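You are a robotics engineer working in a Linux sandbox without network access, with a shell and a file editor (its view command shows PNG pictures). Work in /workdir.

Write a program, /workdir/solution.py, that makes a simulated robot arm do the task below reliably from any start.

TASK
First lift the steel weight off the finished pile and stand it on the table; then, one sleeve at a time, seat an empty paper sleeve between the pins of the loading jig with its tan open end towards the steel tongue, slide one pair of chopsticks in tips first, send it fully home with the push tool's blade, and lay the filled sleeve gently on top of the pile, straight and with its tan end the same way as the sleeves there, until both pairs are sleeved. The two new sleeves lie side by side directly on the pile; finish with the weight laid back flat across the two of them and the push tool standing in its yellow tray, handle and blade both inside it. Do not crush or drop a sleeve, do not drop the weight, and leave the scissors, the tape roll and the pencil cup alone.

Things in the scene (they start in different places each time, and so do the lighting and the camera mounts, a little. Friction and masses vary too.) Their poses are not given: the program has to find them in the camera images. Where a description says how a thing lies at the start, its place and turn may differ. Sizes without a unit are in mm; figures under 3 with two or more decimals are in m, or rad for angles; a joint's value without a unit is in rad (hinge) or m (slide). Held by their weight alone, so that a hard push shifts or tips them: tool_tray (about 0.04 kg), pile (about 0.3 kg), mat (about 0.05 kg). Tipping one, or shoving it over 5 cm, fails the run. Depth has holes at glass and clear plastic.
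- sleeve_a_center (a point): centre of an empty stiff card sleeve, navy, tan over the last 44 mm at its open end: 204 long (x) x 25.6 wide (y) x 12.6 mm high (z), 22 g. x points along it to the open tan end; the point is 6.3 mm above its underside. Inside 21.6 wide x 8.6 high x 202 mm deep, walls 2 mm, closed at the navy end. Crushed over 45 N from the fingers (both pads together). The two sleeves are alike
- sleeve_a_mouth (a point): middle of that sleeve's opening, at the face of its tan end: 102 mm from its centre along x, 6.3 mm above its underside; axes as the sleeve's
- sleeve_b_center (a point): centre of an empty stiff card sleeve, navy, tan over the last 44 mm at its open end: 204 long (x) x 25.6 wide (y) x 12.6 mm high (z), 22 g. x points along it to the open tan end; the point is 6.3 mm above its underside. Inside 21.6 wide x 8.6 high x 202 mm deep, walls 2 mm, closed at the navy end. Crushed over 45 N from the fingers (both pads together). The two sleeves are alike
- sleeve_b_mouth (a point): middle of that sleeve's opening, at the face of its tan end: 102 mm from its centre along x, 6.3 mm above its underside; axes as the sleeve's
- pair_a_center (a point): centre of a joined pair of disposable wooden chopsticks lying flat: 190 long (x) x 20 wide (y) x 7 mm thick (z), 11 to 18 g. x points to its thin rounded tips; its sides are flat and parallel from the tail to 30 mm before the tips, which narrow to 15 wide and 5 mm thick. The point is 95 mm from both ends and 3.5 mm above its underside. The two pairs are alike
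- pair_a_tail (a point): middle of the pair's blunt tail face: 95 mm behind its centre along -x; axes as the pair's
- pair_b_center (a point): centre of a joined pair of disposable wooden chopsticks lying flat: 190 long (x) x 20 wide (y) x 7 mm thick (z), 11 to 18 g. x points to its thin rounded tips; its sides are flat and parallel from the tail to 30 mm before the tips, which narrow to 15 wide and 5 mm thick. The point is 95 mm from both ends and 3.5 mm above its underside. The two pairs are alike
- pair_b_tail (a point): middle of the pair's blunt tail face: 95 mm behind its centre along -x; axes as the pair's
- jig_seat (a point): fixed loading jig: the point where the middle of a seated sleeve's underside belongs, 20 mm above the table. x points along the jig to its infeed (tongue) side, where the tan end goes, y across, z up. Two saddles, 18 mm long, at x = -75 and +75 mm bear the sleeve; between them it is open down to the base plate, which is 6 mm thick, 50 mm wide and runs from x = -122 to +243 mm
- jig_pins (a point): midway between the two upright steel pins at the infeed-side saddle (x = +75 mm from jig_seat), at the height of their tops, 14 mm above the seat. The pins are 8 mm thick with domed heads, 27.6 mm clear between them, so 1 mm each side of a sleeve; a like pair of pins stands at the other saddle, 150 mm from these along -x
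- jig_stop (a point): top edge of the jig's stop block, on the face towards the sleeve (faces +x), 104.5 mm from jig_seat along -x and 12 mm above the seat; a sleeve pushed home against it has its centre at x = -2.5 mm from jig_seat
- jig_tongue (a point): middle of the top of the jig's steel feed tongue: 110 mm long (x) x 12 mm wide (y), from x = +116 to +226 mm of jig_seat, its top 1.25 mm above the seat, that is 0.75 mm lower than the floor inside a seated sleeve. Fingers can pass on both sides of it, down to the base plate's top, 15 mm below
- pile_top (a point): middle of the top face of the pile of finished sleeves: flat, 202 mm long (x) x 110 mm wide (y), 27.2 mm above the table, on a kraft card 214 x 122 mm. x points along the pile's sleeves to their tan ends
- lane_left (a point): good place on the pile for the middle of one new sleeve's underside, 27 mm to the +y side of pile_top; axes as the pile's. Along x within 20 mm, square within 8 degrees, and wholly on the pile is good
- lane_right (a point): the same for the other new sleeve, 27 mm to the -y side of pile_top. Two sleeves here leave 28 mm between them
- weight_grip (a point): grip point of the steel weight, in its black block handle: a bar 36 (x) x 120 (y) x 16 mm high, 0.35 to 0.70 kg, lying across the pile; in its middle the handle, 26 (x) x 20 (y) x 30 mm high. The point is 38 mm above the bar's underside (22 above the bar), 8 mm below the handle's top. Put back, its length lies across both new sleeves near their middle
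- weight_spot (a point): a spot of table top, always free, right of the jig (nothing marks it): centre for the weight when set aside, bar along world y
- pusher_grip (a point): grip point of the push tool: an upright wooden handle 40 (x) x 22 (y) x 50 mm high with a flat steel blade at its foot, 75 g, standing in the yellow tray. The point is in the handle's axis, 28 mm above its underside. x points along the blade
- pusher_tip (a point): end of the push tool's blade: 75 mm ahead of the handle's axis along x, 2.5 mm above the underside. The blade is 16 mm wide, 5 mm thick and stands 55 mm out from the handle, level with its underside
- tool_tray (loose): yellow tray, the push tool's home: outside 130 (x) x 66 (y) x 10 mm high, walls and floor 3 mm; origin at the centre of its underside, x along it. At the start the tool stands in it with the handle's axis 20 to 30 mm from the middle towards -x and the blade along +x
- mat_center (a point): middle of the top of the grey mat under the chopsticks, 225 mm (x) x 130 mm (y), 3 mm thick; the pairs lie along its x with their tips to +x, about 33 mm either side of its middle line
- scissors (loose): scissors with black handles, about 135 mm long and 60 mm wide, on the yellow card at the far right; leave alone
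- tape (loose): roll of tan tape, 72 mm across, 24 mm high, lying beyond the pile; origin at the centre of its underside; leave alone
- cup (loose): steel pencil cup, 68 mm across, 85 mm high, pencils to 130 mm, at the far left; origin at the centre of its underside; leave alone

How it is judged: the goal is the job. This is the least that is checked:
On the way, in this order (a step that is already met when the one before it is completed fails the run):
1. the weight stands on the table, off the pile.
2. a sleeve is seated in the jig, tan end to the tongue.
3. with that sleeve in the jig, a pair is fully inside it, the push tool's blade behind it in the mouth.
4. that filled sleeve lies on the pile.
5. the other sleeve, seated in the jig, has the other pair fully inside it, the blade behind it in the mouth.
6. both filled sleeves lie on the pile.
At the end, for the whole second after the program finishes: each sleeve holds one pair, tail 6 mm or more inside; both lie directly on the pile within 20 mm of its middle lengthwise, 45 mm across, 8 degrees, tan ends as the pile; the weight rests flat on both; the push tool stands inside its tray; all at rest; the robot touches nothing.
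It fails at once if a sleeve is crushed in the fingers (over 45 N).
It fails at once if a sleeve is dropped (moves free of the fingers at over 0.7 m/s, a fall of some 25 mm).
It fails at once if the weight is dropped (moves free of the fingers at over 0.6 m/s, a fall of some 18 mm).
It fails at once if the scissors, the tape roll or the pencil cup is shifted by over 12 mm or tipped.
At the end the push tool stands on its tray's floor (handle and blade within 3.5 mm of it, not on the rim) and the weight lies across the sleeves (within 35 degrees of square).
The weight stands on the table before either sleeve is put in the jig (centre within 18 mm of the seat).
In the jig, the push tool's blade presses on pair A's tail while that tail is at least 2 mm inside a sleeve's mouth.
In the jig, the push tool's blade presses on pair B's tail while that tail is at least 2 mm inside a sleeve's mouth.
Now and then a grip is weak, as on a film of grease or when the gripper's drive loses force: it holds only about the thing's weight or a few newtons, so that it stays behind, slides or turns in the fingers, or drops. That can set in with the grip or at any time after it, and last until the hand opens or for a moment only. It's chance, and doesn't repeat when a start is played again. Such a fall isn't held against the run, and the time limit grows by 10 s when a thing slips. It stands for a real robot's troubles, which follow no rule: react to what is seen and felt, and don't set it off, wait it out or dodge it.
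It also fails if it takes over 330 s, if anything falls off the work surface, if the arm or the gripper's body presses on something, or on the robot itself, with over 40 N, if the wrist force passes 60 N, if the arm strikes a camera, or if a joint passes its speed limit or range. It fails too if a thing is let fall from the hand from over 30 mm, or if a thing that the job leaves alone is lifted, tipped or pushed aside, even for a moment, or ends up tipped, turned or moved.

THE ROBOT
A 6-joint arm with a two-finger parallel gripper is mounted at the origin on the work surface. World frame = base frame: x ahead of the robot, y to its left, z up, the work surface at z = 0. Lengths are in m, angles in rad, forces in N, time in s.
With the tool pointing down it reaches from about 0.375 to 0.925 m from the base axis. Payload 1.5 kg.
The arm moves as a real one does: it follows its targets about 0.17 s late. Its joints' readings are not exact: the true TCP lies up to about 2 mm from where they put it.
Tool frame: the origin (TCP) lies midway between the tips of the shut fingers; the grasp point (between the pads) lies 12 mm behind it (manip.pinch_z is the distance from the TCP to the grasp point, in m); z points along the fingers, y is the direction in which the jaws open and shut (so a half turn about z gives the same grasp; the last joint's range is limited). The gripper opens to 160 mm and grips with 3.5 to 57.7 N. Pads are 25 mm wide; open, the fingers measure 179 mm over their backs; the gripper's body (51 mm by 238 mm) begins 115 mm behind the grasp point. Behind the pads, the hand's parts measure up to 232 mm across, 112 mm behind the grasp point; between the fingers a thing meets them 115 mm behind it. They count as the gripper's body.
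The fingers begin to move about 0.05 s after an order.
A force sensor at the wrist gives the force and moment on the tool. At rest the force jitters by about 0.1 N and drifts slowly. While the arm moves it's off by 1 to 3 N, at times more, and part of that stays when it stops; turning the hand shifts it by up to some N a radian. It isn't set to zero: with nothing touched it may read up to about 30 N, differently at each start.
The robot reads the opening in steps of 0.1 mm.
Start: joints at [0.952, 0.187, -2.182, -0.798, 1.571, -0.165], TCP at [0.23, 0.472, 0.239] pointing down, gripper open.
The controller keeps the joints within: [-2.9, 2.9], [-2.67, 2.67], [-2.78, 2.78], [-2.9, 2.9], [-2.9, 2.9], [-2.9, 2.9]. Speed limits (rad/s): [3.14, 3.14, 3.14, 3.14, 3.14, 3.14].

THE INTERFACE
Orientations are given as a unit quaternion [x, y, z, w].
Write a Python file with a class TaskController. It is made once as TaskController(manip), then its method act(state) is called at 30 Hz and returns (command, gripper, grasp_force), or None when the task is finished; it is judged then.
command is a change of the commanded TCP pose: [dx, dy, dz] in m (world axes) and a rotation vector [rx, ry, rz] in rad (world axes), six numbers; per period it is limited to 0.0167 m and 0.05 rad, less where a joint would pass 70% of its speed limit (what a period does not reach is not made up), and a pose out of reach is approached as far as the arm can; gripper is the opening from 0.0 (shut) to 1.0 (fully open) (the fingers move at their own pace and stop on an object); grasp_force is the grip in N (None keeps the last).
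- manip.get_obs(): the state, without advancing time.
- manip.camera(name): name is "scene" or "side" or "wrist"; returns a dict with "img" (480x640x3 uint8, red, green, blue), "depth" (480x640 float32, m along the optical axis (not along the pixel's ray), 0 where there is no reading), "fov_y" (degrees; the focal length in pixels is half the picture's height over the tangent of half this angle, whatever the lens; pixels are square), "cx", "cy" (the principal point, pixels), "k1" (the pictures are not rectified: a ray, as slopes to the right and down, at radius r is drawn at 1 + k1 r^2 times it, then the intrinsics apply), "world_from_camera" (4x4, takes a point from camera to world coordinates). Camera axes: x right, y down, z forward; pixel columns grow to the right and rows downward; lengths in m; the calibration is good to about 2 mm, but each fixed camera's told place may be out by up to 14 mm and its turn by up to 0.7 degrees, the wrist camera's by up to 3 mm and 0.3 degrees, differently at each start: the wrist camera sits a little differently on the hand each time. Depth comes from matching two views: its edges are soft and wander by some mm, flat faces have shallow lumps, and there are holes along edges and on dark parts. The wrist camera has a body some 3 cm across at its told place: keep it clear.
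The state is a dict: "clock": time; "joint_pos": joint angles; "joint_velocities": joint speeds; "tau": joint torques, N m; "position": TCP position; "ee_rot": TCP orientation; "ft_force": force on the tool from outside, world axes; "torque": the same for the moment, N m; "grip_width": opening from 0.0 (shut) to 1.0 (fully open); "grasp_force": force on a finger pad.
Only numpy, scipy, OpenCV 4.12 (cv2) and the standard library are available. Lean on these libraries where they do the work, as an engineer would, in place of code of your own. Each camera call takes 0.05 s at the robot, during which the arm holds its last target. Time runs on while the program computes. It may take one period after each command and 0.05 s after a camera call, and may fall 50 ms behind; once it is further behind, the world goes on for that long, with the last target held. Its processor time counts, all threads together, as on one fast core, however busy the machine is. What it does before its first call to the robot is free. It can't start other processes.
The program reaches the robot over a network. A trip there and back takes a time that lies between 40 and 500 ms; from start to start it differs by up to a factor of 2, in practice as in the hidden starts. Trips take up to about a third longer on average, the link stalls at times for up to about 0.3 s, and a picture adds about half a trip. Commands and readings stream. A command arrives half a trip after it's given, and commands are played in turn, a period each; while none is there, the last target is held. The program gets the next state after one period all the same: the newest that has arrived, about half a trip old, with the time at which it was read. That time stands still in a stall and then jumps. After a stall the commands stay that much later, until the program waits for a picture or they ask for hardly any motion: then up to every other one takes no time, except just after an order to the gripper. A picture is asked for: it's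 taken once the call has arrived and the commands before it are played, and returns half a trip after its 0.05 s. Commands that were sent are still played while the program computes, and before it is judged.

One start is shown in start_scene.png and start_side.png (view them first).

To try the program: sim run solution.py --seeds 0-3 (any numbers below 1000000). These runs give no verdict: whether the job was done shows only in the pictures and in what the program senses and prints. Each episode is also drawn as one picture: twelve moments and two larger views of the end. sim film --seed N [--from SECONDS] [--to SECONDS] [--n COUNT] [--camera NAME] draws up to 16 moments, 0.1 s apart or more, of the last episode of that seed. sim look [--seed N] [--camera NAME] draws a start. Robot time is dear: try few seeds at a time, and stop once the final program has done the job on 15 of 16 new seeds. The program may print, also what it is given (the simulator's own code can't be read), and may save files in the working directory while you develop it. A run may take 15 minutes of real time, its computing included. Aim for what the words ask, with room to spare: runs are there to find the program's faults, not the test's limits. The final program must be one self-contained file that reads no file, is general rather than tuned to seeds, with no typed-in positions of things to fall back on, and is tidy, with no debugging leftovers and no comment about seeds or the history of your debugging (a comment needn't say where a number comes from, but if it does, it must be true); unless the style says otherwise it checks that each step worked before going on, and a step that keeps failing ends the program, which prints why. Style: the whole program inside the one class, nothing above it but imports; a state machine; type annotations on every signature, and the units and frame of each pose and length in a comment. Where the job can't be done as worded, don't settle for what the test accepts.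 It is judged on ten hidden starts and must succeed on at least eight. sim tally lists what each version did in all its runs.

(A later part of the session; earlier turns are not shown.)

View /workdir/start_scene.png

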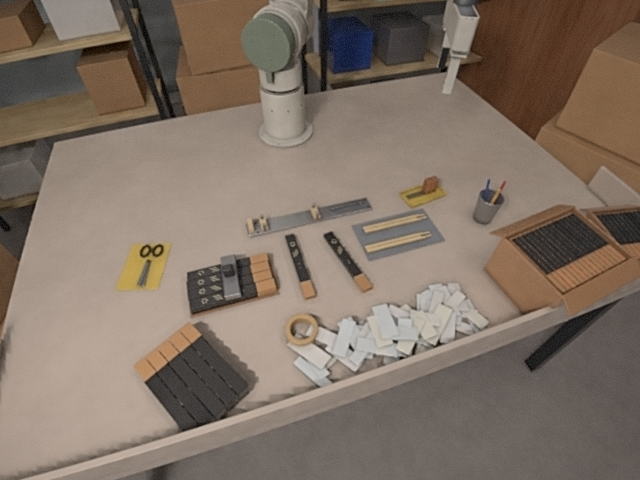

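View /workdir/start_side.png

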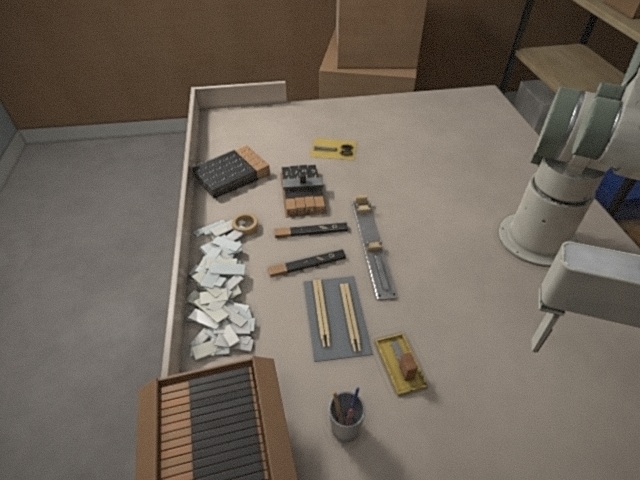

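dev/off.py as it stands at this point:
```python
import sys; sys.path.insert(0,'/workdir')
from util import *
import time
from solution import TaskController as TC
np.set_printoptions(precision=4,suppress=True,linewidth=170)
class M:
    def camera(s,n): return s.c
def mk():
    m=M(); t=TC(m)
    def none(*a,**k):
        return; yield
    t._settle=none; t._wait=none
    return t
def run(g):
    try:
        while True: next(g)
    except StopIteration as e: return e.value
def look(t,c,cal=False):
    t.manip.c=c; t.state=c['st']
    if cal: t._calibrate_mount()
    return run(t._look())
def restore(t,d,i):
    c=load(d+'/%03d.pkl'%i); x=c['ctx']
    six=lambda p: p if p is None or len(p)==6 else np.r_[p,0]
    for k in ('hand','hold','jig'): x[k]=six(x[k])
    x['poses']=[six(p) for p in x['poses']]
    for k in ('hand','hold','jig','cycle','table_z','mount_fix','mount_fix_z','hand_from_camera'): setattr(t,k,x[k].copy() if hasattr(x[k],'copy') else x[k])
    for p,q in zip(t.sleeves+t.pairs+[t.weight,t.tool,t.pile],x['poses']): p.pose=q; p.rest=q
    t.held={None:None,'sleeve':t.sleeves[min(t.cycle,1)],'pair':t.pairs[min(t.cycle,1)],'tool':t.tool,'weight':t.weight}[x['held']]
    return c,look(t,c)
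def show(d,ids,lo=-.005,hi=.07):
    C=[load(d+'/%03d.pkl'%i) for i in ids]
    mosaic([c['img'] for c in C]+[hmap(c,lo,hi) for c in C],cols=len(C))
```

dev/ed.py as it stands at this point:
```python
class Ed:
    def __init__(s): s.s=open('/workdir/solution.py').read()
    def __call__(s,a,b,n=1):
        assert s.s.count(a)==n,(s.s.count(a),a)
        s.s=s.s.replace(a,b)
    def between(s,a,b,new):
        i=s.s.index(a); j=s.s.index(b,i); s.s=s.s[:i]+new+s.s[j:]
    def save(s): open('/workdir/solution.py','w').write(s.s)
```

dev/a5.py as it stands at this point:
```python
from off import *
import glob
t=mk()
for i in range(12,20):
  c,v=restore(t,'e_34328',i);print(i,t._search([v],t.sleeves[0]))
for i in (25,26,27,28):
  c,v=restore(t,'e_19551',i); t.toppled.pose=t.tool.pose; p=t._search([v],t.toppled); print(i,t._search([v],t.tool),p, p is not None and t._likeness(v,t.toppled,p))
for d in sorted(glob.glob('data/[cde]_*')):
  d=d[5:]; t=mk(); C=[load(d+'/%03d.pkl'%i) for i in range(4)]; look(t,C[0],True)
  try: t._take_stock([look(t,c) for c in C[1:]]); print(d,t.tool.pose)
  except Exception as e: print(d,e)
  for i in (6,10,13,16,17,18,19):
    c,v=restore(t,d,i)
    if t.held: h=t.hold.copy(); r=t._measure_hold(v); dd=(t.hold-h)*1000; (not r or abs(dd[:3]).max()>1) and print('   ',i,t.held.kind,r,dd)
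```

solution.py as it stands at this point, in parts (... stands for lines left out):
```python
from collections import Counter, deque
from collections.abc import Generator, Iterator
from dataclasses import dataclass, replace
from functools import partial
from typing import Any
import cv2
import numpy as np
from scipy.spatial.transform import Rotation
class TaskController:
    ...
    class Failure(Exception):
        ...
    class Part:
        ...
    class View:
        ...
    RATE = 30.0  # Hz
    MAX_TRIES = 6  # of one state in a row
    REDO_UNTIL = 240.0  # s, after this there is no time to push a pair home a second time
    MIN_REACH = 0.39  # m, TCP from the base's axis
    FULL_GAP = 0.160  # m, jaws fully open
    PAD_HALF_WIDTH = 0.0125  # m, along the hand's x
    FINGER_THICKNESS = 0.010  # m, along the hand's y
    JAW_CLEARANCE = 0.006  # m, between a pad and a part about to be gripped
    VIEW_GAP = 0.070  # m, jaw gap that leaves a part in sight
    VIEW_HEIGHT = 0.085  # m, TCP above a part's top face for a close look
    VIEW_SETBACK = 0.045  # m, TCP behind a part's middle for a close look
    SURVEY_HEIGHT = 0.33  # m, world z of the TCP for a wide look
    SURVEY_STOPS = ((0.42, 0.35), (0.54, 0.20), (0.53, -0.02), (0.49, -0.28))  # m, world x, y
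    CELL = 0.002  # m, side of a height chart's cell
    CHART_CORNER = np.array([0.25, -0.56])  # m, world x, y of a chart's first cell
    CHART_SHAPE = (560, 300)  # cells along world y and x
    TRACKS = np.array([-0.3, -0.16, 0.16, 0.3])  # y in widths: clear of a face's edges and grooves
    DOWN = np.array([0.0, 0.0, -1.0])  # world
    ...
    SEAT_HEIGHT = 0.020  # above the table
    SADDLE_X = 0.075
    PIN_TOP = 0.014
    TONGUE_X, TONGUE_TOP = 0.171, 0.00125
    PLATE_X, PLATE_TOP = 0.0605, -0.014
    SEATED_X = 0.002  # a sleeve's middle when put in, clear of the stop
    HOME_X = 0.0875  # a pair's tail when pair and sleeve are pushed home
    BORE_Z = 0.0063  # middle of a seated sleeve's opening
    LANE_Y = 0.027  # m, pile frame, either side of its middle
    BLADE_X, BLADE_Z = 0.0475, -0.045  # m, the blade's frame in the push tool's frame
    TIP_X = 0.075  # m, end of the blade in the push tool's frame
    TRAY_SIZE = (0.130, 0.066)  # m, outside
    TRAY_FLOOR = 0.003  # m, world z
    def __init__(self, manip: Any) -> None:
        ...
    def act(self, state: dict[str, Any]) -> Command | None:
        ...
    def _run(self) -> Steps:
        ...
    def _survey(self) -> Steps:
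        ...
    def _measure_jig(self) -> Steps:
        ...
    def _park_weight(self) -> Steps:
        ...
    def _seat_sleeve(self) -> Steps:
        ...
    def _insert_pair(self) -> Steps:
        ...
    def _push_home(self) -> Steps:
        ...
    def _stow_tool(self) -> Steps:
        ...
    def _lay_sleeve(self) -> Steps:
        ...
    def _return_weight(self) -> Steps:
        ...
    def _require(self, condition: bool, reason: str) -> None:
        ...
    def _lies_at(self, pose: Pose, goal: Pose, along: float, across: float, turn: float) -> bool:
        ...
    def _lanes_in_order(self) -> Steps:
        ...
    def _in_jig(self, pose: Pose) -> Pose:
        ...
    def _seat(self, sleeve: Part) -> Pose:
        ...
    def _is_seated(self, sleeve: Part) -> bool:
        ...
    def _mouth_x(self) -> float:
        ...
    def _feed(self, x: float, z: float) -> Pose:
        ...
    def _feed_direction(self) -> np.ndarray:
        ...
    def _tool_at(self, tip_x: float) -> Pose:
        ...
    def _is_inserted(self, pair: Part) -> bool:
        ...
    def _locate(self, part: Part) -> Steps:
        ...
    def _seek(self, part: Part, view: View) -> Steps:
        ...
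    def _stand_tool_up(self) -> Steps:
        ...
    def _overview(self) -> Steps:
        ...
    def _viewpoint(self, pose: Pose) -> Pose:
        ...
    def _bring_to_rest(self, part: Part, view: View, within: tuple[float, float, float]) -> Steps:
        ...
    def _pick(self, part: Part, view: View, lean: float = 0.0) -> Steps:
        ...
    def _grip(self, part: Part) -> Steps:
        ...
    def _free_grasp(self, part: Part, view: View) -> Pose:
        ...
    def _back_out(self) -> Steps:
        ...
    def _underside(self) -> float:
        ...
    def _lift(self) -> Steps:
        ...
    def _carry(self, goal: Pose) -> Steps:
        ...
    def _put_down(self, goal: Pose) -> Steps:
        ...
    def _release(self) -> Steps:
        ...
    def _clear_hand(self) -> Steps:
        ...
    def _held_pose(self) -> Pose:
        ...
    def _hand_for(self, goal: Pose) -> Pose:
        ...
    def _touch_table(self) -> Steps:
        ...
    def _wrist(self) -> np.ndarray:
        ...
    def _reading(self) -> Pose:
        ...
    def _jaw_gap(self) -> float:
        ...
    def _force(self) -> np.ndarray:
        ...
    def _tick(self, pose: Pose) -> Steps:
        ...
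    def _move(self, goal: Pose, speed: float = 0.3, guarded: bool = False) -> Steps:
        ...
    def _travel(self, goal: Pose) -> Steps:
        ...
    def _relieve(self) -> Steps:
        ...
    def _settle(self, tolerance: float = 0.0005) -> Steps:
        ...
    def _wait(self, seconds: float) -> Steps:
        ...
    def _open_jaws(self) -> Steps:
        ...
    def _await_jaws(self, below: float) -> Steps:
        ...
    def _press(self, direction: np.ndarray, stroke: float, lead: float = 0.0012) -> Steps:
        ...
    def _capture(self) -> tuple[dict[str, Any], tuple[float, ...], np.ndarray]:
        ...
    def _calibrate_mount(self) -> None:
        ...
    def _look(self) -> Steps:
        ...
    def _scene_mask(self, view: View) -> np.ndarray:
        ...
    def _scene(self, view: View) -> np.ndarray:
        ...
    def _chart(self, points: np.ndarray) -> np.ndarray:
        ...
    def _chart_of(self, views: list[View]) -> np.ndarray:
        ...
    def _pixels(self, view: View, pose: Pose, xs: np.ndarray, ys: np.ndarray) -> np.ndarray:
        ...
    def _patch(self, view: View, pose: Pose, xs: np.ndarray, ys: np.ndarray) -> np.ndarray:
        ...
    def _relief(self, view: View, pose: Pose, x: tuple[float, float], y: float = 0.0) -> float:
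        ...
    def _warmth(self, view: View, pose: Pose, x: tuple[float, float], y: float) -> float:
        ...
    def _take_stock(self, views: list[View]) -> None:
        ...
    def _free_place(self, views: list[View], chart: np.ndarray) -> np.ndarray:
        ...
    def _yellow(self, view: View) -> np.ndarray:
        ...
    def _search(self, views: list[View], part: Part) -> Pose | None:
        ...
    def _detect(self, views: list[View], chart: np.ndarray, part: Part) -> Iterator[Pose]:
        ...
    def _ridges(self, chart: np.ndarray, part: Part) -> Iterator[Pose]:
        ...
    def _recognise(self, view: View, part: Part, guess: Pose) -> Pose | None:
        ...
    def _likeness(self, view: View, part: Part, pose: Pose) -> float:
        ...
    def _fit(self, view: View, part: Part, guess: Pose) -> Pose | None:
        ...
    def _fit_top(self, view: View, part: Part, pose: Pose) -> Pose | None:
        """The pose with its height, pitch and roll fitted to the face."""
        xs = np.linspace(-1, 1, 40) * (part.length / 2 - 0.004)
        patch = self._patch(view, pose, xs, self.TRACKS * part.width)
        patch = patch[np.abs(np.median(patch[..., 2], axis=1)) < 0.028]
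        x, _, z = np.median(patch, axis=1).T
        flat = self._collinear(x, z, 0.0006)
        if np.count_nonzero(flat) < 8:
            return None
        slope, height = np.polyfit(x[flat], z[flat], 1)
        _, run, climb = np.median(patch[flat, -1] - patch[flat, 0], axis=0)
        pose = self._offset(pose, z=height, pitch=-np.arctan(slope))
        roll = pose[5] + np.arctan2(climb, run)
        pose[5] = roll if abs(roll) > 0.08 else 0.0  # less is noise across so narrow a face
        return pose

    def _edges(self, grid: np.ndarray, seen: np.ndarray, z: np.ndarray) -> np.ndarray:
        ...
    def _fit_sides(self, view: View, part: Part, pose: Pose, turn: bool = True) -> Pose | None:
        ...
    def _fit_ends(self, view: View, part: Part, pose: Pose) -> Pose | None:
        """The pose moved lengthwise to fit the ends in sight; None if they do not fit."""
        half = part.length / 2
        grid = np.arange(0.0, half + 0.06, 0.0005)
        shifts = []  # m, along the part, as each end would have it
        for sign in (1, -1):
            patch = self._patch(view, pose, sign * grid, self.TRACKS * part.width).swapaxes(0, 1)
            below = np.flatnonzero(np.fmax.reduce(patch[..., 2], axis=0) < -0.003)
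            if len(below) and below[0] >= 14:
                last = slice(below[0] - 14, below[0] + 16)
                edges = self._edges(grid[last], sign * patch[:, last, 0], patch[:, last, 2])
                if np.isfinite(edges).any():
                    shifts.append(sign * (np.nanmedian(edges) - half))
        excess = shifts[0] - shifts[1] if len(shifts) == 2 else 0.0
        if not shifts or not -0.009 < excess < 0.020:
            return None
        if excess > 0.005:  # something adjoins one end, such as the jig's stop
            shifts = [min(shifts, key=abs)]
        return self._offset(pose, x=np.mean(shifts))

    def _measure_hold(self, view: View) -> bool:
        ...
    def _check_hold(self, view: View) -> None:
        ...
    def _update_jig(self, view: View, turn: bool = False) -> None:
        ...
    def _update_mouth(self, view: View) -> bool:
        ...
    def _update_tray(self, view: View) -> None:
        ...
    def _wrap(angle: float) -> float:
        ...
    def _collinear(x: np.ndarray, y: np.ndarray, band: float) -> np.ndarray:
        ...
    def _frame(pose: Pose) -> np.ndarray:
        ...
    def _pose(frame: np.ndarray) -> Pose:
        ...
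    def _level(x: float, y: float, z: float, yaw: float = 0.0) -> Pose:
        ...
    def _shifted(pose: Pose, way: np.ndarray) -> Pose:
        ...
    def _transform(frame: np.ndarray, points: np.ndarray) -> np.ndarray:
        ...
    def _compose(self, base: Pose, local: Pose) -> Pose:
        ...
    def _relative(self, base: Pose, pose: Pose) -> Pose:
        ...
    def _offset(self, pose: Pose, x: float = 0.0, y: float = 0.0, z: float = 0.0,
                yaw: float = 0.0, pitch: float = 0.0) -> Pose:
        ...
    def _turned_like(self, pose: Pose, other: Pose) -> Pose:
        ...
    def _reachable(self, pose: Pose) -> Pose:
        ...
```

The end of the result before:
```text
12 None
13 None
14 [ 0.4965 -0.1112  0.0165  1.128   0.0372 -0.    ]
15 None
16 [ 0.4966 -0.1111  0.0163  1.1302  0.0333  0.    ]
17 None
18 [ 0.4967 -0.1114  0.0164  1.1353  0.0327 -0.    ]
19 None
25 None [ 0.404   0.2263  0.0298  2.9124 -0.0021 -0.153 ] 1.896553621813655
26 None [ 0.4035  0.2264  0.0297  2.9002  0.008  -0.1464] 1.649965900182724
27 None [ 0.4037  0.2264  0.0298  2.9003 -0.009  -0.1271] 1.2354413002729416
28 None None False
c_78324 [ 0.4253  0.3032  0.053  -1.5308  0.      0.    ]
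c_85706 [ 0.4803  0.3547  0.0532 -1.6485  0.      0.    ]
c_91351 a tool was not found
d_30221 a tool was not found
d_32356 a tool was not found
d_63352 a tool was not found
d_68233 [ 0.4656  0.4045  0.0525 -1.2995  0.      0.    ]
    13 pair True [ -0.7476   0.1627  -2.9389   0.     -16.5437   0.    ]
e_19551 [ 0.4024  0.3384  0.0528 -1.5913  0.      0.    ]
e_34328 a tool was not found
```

```bash
cd /workdir/dev; cat >> off.py <<'E'
def trace(t,v,p,g):
    q=g; print('guess',g)
    for f in (t._fit_top,t._fit_sides,t._fit_ends)*2:
        q=f(v,p,q); print('    ',f.__name__,q)
        if q is None: return
    print('     like',t._likeness(v,p,q),t._likeness(v,p,t._offset(q,yaw=np.pi)))
E
python3 -c "
from off import *
t=mk()
for i in (12,13):
  c,v=restore(t,'e_34328',i);p=t.sleeves[0]
  for g in list(t._ridges(t._chart_of([v]),p))[:3]: trace(t,v,p,g)
for d in ('c_91351','d_32356','d_63352','e_34328'):
  c,v=restore(t,d,1);p=t.tool
  for g in t._ridges(t._chart_of([v]),p):
    if 0.25<g[1]<0.45 and g[0]<0.52: trace(t,v,p,g)
"
```

```text
guess [ 0.4979 -0.111   0.0158  1.1519  0.      0.    ]
     _fit_top [ 0.4979 -0.111   0.0163  1.1519  0.0317  0.    ]
     _fit_sides [ 0.4969 -0.1105  0.0163  1.1371  0.0316 -0.0005]
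     _fit_ends None
guess [ 0.4802 -0.1436  0.0168  1.0472  0.      0.    ]
     _fit_top [ 0.4802 -0.1436  0.0175  1.0472  0.0337  0.    ]
     _fit_sides [ 0.4813 -0.1442  0.0175  1.1376  0.0335  0.003 ]
     _fit_ends None
guess [ 0.428  -0.334   0.0156  0.      0.      0.    ]
     _fit_top [ 0.428  -0.334   0.0159  0.      0.0005  0.    ]
     _fit_sides None
guess [ 0.4953 -0.1143  0.0163  1.1519  0.      0.    ]
     _fit_top [ 0.4953 -0.1143  0.0165  1.1519  0.0289  0.    ]
     _fit_sides [ 0.4951 -0.1143  0.0165  1.1387  0.0289 -0.0004]
     _fit_ends None
guess [ 0.4709 -0.1708  0.0168  1.2043  0.      0.    ]
     _fit_top [ 0.4709 -0.1708  0.0183  1.2043  0.0275  0.    ]
     _fit_sides [ 0.4693 -0.1702  0.0183  1.1375  0.0274 -0.0018]
     _fit_ends [ 0.4854 -0.1354  0.0172  1.1375  0.0274 -0.0018]
     _fit_top [ 0.4854 -0.1354  0.0172  1.1375  0.03    0.    ]
     _fit_sides [ 0.4854 -0.1354  0.0172  1.1397  0.03    0.0001]
     _fit_ends None
guess [ 0.4811 -0.1449  0.0171  1.0472  0.      0.    ]
     _fit_top [ 0.4811 -0.1449  0.0176  1.0472  0.0276  0.    ]
     _fit_sides [ 0.4811 -0.1449  0.0176  1.1343  0.0275  0.0024]
     _fit_ends None
guess [ 0.4053  0.3859  0.0513 -1.5184  0.      0.    ]
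     _fit_top [ 0.4053  0.3859  0.0527 -1.5184  0.0044  0.1912]
     _fit_sides None
guess [0.4588 0.3753 0.0512 1.4661 0.     0.    ]
     _fit_top [ 0.4588  0.3753  0.0527  1.4661  0.0282 -0.2926]
     _fit_sides None
guess [ 0.404   0.388   0.0509 -1.5708  0.      0.    ]
     _fit_top [ 0.404   0.388   0.0527 -1.5708  0.0217  0.1354]
     _fit_sides [ 0.4035  0.388   0.0527 -1.4339  0.0029  0.1371]
     _fit_ends [ 0.4039  0.3852  0.0527 -1.4339  0.0029  0.1371]
     _fit_top [ 0.404   0.3852  0.0523 -1.4287  0.0409  0.3554]
     _fit_sides None
guess [0.4269 0.3626 0.0478 1.4661 0.     0.    ]
     _fit_top [ 0.4269  0.3626  0.0525  1.4661  0.0167 -0.196 ]
     _fit_sides [ 0.4268  0.3626  0.0525  1.2738 -0.0216 -0.1956]
     _fit_ends [ 0.4273  0.364   0.0525  1.2738 -0.0216 -0.1956]
     _fit_top [ 0.4274  0.364   0.0518  1.2676  0.0097 -0.364 ]
     _fit_sides None
```

```bash
cd /workdir/dev; python3 - <<'E'
from ed import Ed
e=Ed()
e('''        _, run, climb = np.median(patch[flat, -1] - patch[flat, 0], axis=0)
        pose = self._offset(pose, z=height, pitch=-np.arctan(slope))
        roll = pose[5] + np.arctan2(climb, run)
        pose[5] = roll if abs(roll) > 0.08 else 0.0  # less is noise across so narrow a face
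''','''        pose = self._offset(pose, z=height, pitch=-np.arctan(slope))
        # Blurred edges mimic a roll, so only the least of the slopes across the face counts.
        _, runs, climbs = np.median(np.diff(patch[flat], axis=1), axis=0).T
        rolls = pose[5] + np.arctan2(climbs, runs)
        pose[5] = np.median(rolls) if max(rolls.min(), -rolls.max()) > 0.06 else 0.0
''')
e("so only the least of the slopes across the face counts.","so one counts only if the face slopes all the way across.")
e("-0.009 < excess < 0.020","-0.009 < excess < 0.045")
e.save()
E
python3 a5.py
```

```text
12 [ 0.4845 -0.1371  0.0173 -2.0021 -0.0307 -0.0001]
13 [ 0.4964 -0.1115  0.0164  1.1386  0.0311 -0.    ]
14 [ 0.4965 -0.1112  0.0165  1.128   0.0372 -0.    ]
15 [ 0.4961 -0.112   0.0165  1.1348  0.029  -0.    ]
16 [ 0.4966 -0.1111  0.0163  1.1302  0.0333  0.    ]
17 [ 0.4967 -0.1114  0.0164  1.1363  0.0319  0.    ]
18 [ 0.4967 -0.1114  0.0164  1.1353  0.0327 -0.    ]
19 [ 0.4968 -0.1115  0.0164  1.1363  0.0317  0.    ]
25 None [ 0.404   0.2263  0.0298  2.9123 -0.0021 -0.1633] 1.939077321626246
26 None [ 0.4036  0.2264  0.0297  2.9001  0.0082 -0.1489] 1.6780073709785939
27 None [ 0.4038  0.2264  0.0298  2.8971 -0.0109 -0.1215] 1.1413908518850802
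28 None None False
c_78324 [ 0.4253  0.3032  0.053  -1.4702  0.      0.    ]
c_85706 [ 0.4803  0.3547  0.0532 -1.6485  0.      0.    ]
c_91351 [ 0.4063  0.385   0.0526 -1.5661  0.      0.    ]
d_30221 a tool was not found
d_32356 [ 0.4608  0.3745  0.0528 -1.659   0.      0.    ]
d_63352 [ 0.4063  0.3852  0.0527 -1.3996  0.      0.    ]
d_68233 [ 0.4656  0.4045  0.0525 -1.2995  0.      0.    ]
    13 pair True [ -0.7476   0.1627  -2.9389   0.     -16.5437   0.    ]
e_19551 [ 0.4024  0.3384  0.0528 -1.5913  0.      0.    ]
e_34328 [ 0.4295  0.3634  0.0526 -1.8203  0.      0.    ]
```

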